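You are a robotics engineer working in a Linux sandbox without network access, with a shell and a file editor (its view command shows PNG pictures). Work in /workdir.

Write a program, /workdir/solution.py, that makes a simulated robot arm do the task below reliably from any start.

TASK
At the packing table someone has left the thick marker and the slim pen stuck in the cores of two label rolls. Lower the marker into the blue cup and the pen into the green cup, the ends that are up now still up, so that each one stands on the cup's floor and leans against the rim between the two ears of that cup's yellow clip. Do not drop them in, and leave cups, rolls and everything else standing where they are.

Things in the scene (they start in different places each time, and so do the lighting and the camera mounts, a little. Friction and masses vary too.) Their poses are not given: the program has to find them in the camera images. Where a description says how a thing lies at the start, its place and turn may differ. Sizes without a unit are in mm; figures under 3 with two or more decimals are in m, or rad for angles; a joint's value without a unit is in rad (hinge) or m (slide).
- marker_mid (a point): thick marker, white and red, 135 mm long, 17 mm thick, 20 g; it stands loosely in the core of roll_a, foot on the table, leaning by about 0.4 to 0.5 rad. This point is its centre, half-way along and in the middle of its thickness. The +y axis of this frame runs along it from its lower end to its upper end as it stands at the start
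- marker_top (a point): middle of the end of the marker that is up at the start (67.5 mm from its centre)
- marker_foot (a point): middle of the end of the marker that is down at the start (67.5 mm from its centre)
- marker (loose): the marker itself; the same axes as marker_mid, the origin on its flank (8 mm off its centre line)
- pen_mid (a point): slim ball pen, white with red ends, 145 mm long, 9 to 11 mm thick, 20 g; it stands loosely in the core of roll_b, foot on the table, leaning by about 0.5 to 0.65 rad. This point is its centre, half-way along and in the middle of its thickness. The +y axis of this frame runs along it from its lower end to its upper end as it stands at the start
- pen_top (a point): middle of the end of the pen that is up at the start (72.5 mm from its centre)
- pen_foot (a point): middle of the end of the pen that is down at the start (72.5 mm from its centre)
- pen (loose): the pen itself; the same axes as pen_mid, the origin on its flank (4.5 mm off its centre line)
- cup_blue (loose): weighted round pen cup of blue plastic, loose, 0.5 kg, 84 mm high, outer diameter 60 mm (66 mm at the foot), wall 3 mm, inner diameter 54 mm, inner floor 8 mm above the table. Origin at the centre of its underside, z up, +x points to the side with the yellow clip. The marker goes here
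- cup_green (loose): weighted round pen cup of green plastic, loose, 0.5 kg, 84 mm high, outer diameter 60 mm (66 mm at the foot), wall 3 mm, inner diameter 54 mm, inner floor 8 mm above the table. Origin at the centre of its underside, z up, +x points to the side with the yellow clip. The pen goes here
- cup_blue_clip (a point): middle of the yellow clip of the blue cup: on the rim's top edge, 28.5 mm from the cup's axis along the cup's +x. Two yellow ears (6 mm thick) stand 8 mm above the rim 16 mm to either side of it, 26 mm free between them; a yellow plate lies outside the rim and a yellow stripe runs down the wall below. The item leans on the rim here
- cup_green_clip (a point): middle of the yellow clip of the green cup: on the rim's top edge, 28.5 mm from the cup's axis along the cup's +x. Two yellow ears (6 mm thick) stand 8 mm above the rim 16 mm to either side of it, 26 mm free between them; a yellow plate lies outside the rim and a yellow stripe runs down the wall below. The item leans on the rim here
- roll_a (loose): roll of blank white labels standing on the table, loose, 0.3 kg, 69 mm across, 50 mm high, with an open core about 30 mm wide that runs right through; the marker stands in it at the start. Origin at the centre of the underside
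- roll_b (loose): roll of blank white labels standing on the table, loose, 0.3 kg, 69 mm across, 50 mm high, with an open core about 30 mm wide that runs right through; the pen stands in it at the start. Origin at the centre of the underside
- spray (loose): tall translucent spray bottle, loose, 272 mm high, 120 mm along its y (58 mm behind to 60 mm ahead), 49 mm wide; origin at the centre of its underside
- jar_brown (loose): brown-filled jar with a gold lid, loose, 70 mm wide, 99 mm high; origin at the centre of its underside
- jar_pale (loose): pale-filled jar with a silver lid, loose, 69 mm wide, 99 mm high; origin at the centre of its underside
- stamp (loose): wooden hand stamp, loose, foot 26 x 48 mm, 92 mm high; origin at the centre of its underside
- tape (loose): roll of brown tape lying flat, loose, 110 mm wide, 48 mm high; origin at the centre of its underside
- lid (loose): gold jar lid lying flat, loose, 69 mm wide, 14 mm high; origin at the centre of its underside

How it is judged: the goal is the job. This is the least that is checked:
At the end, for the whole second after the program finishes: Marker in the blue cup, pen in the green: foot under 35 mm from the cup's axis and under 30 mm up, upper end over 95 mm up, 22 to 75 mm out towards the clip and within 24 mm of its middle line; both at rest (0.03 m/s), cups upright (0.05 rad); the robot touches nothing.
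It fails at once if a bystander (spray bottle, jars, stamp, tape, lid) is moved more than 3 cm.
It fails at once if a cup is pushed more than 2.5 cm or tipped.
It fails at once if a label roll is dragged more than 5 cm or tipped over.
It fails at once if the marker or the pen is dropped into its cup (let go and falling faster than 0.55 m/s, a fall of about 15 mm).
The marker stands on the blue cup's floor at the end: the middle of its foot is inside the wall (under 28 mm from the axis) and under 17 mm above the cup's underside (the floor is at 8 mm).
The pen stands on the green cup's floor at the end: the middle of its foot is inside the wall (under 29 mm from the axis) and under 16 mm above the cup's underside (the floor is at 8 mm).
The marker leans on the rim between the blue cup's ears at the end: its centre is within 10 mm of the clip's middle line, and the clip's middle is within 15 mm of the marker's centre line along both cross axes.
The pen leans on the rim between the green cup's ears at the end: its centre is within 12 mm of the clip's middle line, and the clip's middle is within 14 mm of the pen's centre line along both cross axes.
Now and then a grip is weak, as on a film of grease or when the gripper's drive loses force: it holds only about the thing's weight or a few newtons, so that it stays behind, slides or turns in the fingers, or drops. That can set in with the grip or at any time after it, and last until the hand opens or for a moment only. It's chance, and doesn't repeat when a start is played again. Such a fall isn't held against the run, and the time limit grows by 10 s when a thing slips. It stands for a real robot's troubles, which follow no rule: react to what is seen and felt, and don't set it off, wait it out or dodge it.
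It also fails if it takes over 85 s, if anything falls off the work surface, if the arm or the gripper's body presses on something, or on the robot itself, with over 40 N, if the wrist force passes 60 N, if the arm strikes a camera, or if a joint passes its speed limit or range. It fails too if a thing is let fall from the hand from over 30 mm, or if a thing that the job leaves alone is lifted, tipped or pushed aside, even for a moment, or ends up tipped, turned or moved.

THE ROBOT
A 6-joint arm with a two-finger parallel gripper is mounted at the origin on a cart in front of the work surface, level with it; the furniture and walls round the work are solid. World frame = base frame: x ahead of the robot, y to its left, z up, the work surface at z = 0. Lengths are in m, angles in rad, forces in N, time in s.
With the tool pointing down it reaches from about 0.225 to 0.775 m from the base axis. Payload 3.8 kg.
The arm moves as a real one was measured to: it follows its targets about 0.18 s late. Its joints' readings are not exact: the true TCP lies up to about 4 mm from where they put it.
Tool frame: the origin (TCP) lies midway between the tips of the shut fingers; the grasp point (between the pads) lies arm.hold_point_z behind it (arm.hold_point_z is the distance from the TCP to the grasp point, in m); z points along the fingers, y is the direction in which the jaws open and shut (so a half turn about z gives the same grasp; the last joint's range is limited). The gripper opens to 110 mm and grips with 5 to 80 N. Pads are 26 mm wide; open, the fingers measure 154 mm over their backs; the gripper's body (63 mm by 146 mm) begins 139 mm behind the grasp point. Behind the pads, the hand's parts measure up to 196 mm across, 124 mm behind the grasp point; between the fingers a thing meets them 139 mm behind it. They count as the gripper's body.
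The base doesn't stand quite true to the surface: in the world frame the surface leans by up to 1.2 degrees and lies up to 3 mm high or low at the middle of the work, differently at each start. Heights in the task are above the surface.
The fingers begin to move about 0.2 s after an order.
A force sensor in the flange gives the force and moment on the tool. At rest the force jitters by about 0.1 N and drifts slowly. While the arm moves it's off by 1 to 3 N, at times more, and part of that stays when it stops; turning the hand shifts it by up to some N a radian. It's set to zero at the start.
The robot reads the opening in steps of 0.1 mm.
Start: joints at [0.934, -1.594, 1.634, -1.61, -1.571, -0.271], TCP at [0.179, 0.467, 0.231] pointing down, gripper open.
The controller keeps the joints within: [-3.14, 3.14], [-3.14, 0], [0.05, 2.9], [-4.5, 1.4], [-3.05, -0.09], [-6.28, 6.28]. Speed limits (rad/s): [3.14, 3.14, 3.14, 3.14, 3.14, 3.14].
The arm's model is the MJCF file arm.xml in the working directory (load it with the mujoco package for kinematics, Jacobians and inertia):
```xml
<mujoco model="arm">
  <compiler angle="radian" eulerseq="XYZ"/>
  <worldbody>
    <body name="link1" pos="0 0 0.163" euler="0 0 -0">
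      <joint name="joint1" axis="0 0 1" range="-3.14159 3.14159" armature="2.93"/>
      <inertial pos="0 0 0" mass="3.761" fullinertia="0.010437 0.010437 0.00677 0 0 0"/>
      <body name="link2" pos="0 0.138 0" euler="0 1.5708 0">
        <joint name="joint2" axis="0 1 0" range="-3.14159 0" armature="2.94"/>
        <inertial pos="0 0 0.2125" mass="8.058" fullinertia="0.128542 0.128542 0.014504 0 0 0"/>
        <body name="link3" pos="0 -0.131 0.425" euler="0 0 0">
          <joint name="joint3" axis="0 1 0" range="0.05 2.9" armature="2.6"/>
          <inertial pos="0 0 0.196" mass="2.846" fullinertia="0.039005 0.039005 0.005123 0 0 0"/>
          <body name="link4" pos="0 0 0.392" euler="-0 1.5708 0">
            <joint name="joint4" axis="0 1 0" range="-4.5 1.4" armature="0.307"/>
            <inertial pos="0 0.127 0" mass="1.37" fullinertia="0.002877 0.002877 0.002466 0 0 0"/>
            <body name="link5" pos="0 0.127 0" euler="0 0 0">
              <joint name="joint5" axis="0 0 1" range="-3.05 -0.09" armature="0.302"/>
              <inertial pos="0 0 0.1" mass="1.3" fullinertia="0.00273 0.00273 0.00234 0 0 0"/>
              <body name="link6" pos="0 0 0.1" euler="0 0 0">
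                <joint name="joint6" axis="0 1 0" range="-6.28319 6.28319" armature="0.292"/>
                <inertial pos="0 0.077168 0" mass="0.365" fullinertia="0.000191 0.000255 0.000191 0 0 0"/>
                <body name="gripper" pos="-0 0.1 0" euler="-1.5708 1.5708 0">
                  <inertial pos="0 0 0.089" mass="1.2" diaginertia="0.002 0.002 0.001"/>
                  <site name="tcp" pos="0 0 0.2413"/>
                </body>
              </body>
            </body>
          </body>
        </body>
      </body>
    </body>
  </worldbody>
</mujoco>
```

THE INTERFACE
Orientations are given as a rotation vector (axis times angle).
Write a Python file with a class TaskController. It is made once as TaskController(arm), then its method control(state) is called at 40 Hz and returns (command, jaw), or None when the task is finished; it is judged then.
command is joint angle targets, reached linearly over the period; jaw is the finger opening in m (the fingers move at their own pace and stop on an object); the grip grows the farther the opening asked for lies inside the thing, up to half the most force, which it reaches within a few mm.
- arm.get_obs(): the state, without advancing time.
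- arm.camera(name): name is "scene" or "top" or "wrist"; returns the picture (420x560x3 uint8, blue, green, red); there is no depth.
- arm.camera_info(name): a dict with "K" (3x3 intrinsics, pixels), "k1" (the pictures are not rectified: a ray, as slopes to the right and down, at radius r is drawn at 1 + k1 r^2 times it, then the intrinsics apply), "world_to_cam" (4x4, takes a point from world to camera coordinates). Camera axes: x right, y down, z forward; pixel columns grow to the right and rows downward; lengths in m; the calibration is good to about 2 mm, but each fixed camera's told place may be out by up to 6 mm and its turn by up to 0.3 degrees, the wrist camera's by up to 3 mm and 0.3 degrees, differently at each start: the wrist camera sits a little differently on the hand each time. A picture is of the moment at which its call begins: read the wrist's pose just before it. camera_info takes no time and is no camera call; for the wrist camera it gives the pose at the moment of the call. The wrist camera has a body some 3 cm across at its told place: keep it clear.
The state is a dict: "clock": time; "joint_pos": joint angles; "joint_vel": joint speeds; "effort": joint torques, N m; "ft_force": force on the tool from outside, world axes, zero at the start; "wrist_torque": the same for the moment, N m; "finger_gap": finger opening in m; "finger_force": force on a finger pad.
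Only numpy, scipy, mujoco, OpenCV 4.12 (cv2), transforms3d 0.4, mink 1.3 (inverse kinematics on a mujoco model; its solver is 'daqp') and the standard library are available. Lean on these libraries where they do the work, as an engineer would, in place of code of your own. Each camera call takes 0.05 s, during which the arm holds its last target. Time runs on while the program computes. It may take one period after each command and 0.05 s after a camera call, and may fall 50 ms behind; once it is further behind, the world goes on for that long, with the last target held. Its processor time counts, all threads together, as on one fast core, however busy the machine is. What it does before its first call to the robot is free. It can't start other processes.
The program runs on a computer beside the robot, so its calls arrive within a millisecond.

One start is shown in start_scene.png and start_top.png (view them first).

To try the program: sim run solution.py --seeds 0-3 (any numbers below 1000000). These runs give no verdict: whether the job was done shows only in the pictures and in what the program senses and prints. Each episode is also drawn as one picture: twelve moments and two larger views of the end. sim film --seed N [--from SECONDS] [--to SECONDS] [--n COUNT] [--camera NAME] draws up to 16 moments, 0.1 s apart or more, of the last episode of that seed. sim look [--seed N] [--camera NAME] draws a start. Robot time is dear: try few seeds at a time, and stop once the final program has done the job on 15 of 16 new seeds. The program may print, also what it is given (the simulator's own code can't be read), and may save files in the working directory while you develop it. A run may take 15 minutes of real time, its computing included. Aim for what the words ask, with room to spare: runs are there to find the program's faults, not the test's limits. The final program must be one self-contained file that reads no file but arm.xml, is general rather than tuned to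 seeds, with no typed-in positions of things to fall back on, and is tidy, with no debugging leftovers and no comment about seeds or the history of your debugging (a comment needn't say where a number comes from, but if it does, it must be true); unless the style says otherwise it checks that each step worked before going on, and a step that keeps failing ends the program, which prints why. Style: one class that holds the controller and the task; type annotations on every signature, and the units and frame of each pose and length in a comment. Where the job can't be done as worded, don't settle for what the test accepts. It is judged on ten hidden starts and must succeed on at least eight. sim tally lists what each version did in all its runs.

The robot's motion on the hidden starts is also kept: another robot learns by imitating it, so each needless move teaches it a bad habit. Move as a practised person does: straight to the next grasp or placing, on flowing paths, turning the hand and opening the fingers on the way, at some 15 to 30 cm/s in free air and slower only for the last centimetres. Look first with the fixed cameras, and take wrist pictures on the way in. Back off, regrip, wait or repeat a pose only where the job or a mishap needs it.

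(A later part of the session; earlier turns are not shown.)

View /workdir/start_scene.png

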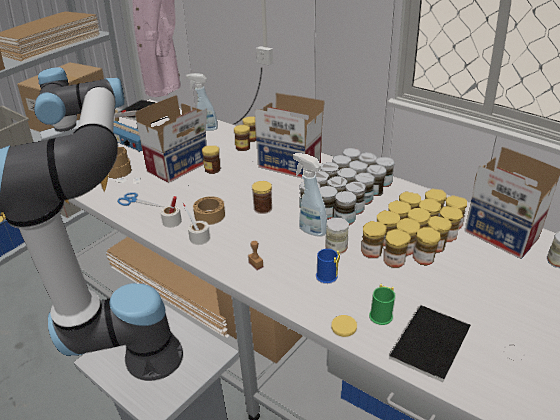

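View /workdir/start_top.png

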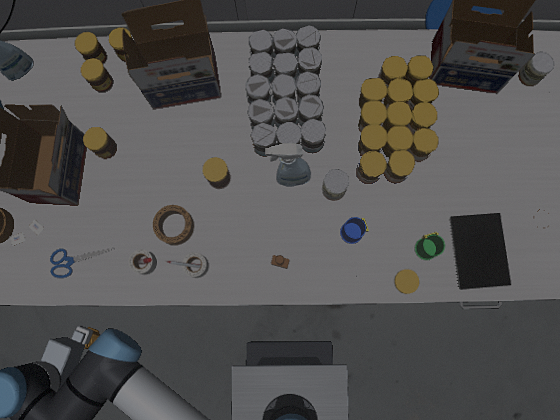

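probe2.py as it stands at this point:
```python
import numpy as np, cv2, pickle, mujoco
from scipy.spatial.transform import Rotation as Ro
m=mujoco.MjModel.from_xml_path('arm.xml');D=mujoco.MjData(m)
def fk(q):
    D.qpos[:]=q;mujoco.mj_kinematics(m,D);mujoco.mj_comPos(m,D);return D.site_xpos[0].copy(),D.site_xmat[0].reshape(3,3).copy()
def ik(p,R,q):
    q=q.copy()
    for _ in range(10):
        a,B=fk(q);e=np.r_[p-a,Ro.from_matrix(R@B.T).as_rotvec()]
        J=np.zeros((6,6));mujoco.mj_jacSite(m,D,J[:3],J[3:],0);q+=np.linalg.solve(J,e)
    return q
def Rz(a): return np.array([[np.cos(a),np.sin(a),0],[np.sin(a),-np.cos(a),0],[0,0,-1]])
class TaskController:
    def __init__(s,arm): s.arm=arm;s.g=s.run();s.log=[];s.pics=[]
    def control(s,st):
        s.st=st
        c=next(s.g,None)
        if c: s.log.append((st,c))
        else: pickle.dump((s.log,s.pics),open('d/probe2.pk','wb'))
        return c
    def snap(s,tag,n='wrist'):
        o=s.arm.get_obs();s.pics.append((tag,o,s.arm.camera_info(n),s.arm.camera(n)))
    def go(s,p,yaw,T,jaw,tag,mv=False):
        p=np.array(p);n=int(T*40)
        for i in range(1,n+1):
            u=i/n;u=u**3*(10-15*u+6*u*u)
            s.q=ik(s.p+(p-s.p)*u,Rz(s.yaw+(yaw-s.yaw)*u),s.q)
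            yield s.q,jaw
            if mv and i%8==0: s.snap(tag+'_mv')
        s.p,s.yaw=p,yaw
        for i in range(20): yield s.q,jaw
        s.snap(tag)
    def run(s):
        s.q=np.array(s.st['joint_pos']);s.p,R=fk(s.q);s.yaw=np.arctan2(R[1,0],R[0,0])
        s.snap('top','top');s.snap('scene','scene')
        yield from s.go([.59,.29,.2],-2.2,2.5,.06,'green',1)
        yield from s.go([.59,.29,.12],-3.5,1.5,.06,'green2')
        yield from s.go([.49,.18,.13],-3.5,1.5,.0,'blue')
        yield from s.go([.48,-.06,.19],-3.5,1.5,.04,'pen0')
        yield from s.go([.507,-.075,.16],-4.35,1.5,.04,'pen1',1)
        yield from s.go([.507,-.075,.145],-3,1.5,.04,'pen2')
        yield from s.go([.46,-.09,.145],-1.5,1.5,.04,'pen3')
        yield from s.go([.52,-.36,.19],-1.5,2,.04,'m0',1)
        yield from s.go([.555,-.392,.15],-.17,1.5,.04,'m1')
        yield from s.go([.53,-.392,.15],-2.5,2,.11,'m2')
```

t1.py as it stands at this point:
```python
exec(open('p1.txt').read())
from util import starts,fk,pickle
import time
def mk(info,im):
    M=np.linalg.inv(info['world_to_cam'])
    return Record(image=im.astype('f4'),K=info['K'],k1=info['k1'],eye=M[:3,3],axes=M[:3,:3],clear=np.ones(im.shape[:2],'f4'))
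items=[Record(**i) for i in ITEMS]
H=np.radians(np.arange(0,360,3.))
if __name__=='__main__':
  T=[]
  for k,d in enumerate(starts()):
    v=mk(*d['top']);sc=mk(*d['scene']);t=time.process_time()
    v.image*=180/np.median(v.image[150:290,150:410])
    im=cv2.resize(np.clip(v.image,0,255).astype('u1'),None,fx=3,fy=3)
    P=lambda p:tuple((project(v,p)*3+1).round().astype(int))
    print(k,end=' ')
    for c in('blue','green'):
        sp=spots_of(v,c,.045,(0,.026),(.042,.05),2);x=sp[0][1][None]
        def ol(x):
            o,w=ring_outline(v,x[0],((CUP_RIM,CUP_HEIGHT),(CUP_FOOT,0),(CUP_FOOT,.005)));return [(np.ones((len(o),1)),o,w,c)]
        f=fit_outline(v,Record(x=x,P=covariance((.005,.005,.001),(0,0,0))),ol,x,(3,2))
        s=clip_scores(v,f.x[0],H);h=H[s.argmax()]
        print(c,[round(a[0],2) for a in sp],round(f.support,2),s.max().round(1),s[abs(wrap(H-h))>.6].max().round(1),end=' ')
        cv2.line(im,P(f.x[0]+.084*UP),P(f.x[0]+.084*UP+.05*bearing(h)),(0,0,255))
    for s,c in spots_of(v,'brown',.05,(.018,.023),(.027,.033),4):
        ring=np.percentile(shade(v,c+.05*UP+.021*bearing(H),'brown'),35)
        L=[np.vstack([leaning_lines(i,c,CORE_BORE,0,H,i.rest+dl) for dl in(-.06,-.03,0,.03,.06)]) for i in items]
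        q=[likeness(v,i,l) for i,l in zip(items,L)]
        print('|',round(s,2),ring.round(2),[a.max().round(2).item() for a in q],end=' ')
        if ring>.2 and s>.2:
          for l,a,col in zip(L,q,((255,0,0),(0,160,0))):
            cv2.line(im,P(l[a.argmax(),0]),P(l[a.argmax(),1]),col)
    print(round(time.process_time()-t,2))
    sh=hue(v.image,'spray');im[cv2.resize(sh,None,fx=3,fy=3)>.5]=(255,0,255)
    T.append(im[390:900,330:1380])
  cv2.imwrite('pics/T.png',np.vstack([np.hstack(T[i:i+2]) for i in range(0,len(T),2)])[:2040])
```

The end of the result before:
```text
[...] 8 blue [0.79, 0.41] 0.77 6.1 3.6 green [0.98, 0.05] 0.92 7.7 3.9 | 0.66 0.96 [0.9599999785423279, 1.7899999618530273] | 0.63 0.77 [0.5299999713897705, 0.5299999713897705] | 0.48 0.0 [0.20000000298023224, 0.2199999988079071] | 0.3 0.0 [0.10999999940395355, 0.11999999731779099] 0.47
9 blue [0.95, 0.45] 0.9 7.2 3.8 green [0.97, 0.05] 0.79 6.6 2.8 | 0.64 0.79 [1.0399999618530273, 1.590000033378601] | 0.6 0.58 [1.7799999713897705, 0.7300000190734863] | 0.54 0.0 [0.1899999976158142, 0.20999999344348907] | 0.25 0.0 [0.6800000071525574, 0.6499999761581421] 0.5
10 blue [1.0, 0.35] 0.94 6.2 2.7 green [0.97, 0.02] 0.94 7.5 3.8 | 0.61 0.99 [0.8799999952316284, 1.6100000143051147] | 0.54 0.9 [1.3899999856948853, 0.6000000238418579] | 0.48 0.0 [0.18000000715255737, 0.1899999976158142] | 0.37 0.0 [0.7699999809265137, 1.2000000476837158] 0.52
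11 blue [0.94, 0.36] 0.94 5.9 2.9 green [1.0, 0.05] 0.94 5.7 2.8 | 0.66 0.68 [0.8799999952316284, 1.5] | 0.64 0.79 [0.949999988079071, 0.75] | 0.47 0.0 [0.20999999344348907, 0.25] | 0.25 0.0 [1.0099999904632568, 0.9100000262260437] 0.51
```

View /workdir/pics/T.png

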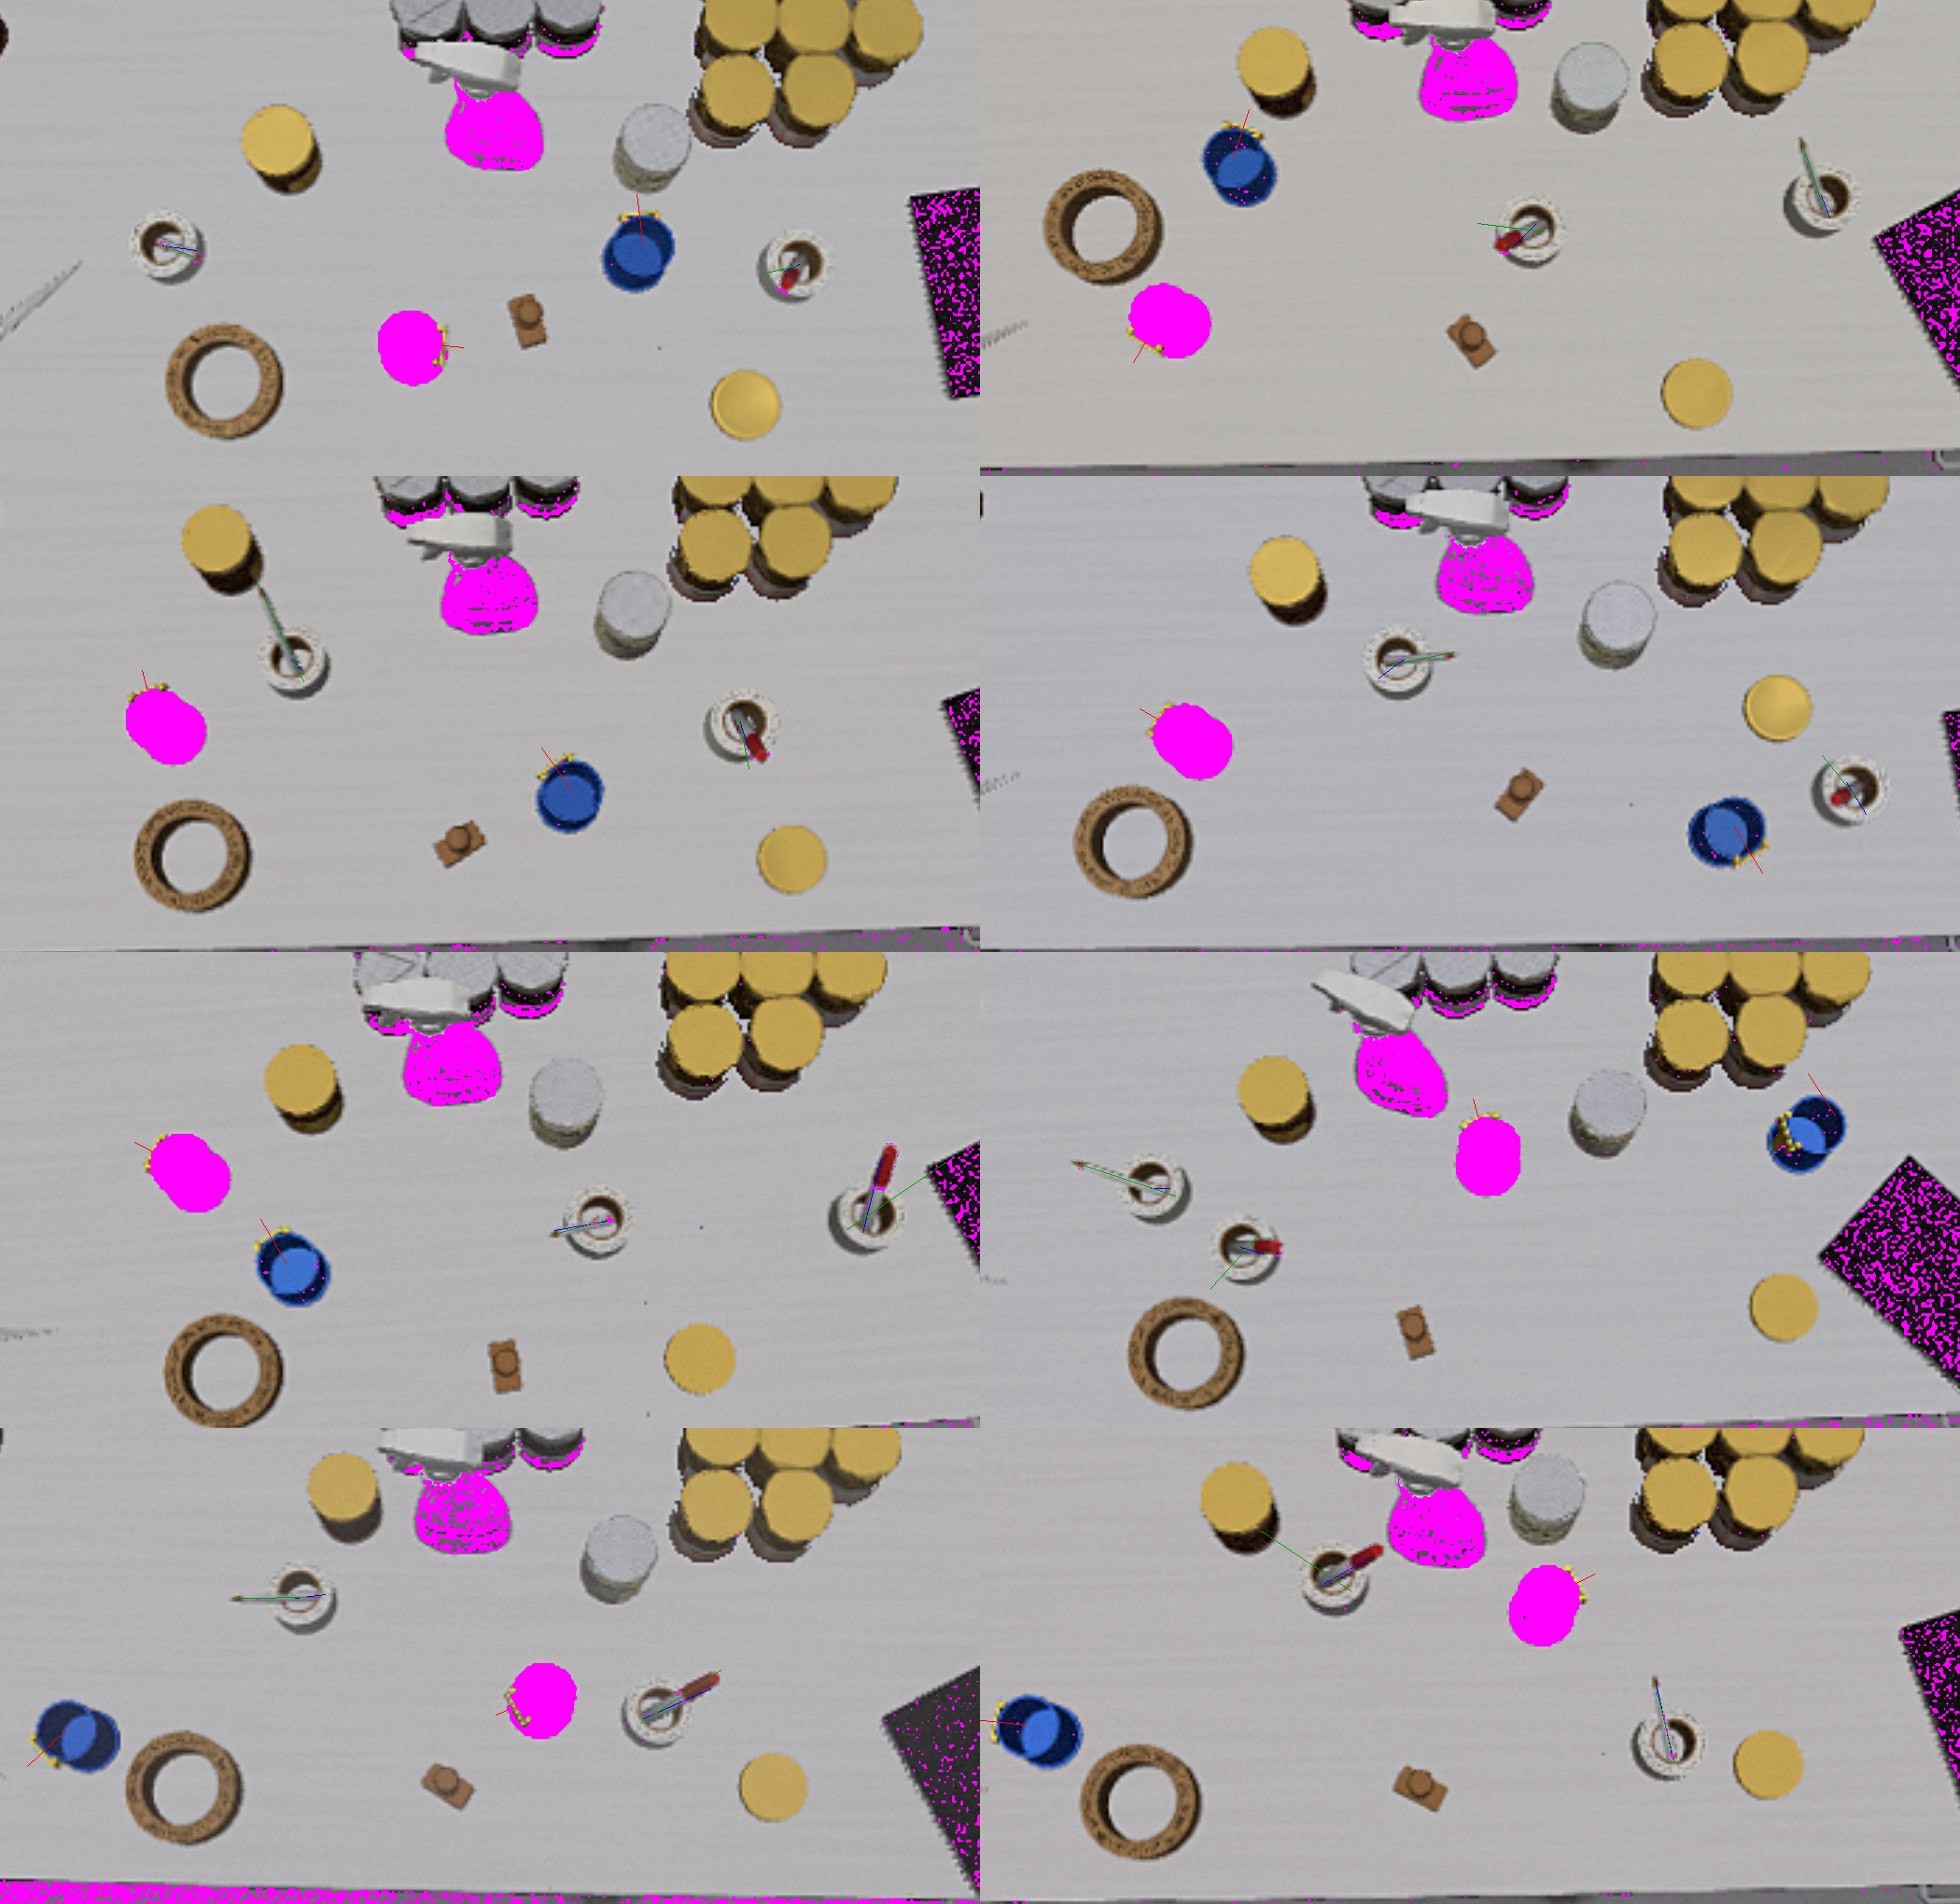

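```bash
cd /workdir; python - <<'E'
s=open('p1.txt').read()
s=s.replace('''            excess = np.minimum(g - r, 2.5 * (g - r) - (b - r)) / 0.07
''','''            excess = np.minimum(np.minimum(g - r, 2.5 * (g - r) - (b - r)), 3 * (b - g)) / 0.07
''')
s=s.replace('''        inner, outer = (hue(sample(view.image, along(side)), colour) for side in (-1.2, 1.8))
        score = contrast(0.0) * np.clip(2.5 * (inner - outer - 0.15), 0, 1)
''','''        inner, outer = (sample(view.image, along(side)) for side in (-1.2, 1.8))
        change = hue(inner, colour) - hue(outer, colour) - hue(outer, "yellow")
        score = contrast(0.0) * np.clip(2.5 * (change - 0.15), 0, 1)
''')
a=s.index('    red = foot + np.linspace(low');b=s.index('    stations = np.linspace(*item.white, 12)')
s=s[:a]+'''    red = foot + np.linspace(low + 0.002, high - 0.003, 5)[:, None] * axis
    ends = project(view, foot + np.array([[low], [high]]) * axis)
    width = np.linalg.norm(project(view, foot + low * axis + item.radius * side) - ends[:, :1],
                           axis=-1, keepdims=True)
    beyond = ends + unit(ends - ends[:, ::-1]) * (width + 2)
    colour = shade(view, red, "red").mean(1) - hue(sample(view.image, beyond), "red").mean(1)
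'''+s[b:]
s=s.replace("cell = 0.002","cell = 0.0025").replace("np.arange(-25, 26) * cell","np.arange(-21, 22) * cell").replace("int(row)), 25,","int(row)), 20,")
s+='''

def fit_spray(view: Record, cups: list[Array]) -> Array:
    """The spray bottle's [x, y, heading], from the silhouette of its tinted body."""
    mask = (hue(cv2.blur(view.image, (3, 3)), "spray") > 0.5) & (view.image.max(-1) > 50)
    mask = cv2.morphologyEx(mask.astype(np.uint8), cv2.MORPH_CLOSE, np.ones((3, 3)))
    mask = cv2.morphologyEx(mask, cv2.MORPH_OPEN, np.ones((7, 7)))
    _, labels, stats, middles = cv2.connectedComponentsWithStats(mask)
    places = back_project(view, middles, 0.08)
    areas = stats[:, cv2.CC_STAT_AREA] * (np.linalg.norm(places - view.eye, axis=1)
                                          / view.K[0, 0]) ** 2
    misfit = np.abs(np.log(areas / 0.007)) + 10 * np.maximum(
        np.hypot(*places.T[:2]) - REACH[1], 0) + 10 * (places[:, 0] < REACH[0])
    for cup in cups:
        misfit += 10 * (np.hypot(*(places - cup).T[:2]) < 0.04)
    best = misfit.argmin()
    if misfit[best] > 1:
        raise RuntimeError("the spray bottle is not to be seen")
    blob = (labels == best).astype(np.uint8)
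    around = np.linspace(0, 2 * np.pi, 20, endpoint=False)
    body = np.vstack([np.c_[depth * np.cos(around), width * np.sin(around), np.full(20, height)]
                      for depth, width, height in SPRAY_BODY])

    def mismatch(place: Array) -> float:
        points = Rotation.from_rotvec(place[2] * UP).apply(body) + np.r_[place[:2], 0]
        hull = cv2.convexHull(np.round(16 * project(view, points)).astype(np.int32))
        return cv2.countNonZero(cv2.fillConvexPoly(np.zeros_like(blob), hull, 1, shift=4) ^ blob)

    fits = [minimize(mismatch, start, method="Nelder-Mead", options=dict(
        initial_simplex=start + np.vstack([np.zeros(3), np.diag([0.01, 0.01, 0.3])]), maxfev=50))
        for start in (np.r_[places[best, :2], heading] for heading in (-1.0, 0.0, 1.0))]
    return min(fits, key=lambda fit: fit.fun).x
'''
s=s.replace("from scipy.spatial","from scipy.optimize import minimize\nfrom scipy.spatial")
s=s.replace("SPRAY_HEIGHT = 0.272\n","SPRAY_HEIGHT = 0.272\nSPRAY_BODY = ((0.021, 0.044, 0.0), (0.023, 0.046, 0.06), (0.014, 0.018, 0.19))  # half x, half y, z\n")
open('p1.txt','w').write(s)
t=open('t1.py').read()
t=t.replace(".045,(0,.026),(.042,.05)",".042,(0,.031),(.044,.052)").replace("ol,x,(3,2))","ol,x,(4,2));cups.append(f.x[0])").replace("    print(k,end=' ')","    print(k,end=' ');cups=[]").replace(".round(2).item()",".item().__round__(2)")
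t=t.replace("    sh=hue(v.image,'spray');im[cv2.resize(sh,None,fx=3,fy=3)>.5]=(255,0,255)\n    T.append(im[390:900,330:1380])",
"""    t=time.process_time();sp=fit_spray(v,cups);print(sp,time.process_time()-t)
    im2=cv2.resize(d['scene'][1],None,fx=3,fy=3)
    for z in(0,.272):
        B=Rotation.from_rotvec(sp[2]*UP).apply([[.025,.06,z],[-.025,.06,z],[-.025,-.058,z],[.025,-.058,z]])+np.r_[sp[:2],0]
        for I,V in((im,v),(im2,sc)): cv2.polylines(I,[(project(V,B)*3+1).round().astype('i4')],True,(255,0,255))
    T.append(np.hstack([im[360:870,330:1380],im2[360:870,800:1100]]))""").replace("[:2040]","")
open('t1.py','w').write(t)
E
python t1.py
```

View /workdir/pics/T.png

```text
0 blue [0.97, 0.44] 0.94 6.4 2.8 green [0.99, 0.05] 0.88 7.3 3.8 | 0.73 0.86 [0.99, 1.56] | 0.7 0.68 [1.5, 0.63] | 0.53 0.0 [0.18, 0.23] | 0.26 0.0 [1.0, 0.87] 0.81
[ 0.6655 -0.0053 -0.0634] 0.05933289099999994
1 blue [1.0, 0.43] 0.98 6.0 2.8 green [0.98, 0.05] 0.98 4.7 2.7 | 0.64 1.0 [1.75, 0.65] | 0.64 0.62 [1.11, 1.88] | 0.45 0.15 [0.18, 0.19] | 0.35 0.0 [1.15, 0.76] 0.51
[ 0.683  -0.0186  0.1033] 0.04647566199999975
2 blue [1.0, 0.35] 0.96 6.0 2.9 green [0.99, 0.06] 0.83 4.0 2.3 | 0.59 0.79 [1.13, 1.91] | 0.58 0.81 [1.74, 0.81] | 0.54 0.05 [0.23, 0.2] | 0.25 0.0 [0.74, 0.9] 0.4
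[ 0.6613 -0.0151  0.1169] 0.0581733609999997
3 blue [0.89, 0.39] 0.81 6.0 2.7 green [0.99, 0.03] 0.88 2.5 1.4 | 0.69 0.73 [0.79, 1.68] | 0.66 0.75 [1.42, 0.76] | 0.5 0.0 [0.21, 0.22] | 0.29 0.0 [0.79, 0.75] 0.4
[ 0.246   0.4702 -0.9332] 0.05346377999999996
4 blue [0.99, 0.44] 0.77 6.7 3.2 green [0.99, 0.04] 0.83 4.7 2.8 | 0.68 0.89 [0.95, 1.76] | 0.68 0.93 [1.88, 0.87] | 0.47 0.0 [0.22, 0.24] | 0.35 0.0 [0.65, 0.96] 0.38
[0.6876 0.0108 0.0668] 0.04954552099999976
5 blue [0.71, 0.29] 0.81 6.6 3.2 green [0.99, 0.05] 0.75 4.3 2.8 | 0.71 0.8 [1.17, 1.47] | 0.66 0.64 [1.8, 0.67] | 0.46 0.0 [1.3, 1.52] | 0.45 0.0 [0.21, 0.24] 0.4
[ 0.6719  0.0513 -0.311 ] 0.05692913999999938
6 blue [0.94, 0.43] 0.94 5.5 2.9 green [0.92, 0.03] 0.94 6.3 3.7 | 0.61 0.77 [1.18, 1.68] | 0.59 0.61 [1.97, 0.89] | 0.53 0.0 [0.23, 0.26] | 0.18 0.0 [0.92, 0.75] 0.36
[0.6894 0.0109 0.0072] 0.04888654499999934
7 blue [0.98, 0.45] 0.71 4.3 2.6 green [1.0, 0.05] 0.69 5.0 2.8 | 0.62 0.78 [0.94, 1.63] | 0.59 0.77 [1.75, 1.12] | 0.55 0.04 [0.27, 0.21] | 0.26 0.0 [0.77, 1.06] 0.32
[ 0.67   -0.0056 -0.1518] 0.050204556999999816
8 blue [0.82, 0.38] 0.77 6.1 3.6 green [0.92, 0.04] 0.98 7.8 3.8 | 0.68 0.99 [1.08, 1.83] | 0.64 0.83 [1.5, 0.79] | 0.48 0.0 [0.21, 0.22] | 0.31 0.0 [0.1, 0.11] 0.33
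[ 0.2389  0.4586 -0.9572] 0.04956942799999986
9 blue [0.93, 0.43] 0.88 7.1 3.7 green [0.99, 0.04] 0.81 6.4 2.9 | 0.68 0.78 [1.2, 1.7] | 0.65 0.95 [1.91, 0.81] | 0.55 0.0 [0.24, 0.22] | 0.26 0.0 [0.83, 0.98] 0.35
[ 0.7049 -0.0132 -0.0083] 0.04992958199999986
10 blue [0.97, 0.34] 0.94 5.9 2.7 green [0.93, 0.02] 0.94 7.5 3.8 | 0.62 0.84 [0.98, 1.76] | 0.53 0.82 [1.83, 0.59] | 0.5 0.0 [0.2, 0.19] | 0.34 0.0 [0.93, 1.17] 0.34
[ 0.6516 -0.0417  0.1208] 0.049001070999999286
11 blue [0.95, 0.35] 0.92 4.9 2.9 green [1.0, 0.05] 0.9 5.5 2.8 | 0.67 0.74 [1.02, 1.8] | 0.66 0.89 [1.83, 0.84] | 0.45 0.0 [0.18, 0.92] | 0.33 0.0 [0.9, 0.82] 0.38
[ 0.6701  0.0085 -0.3025] 0.04963566699999955
```

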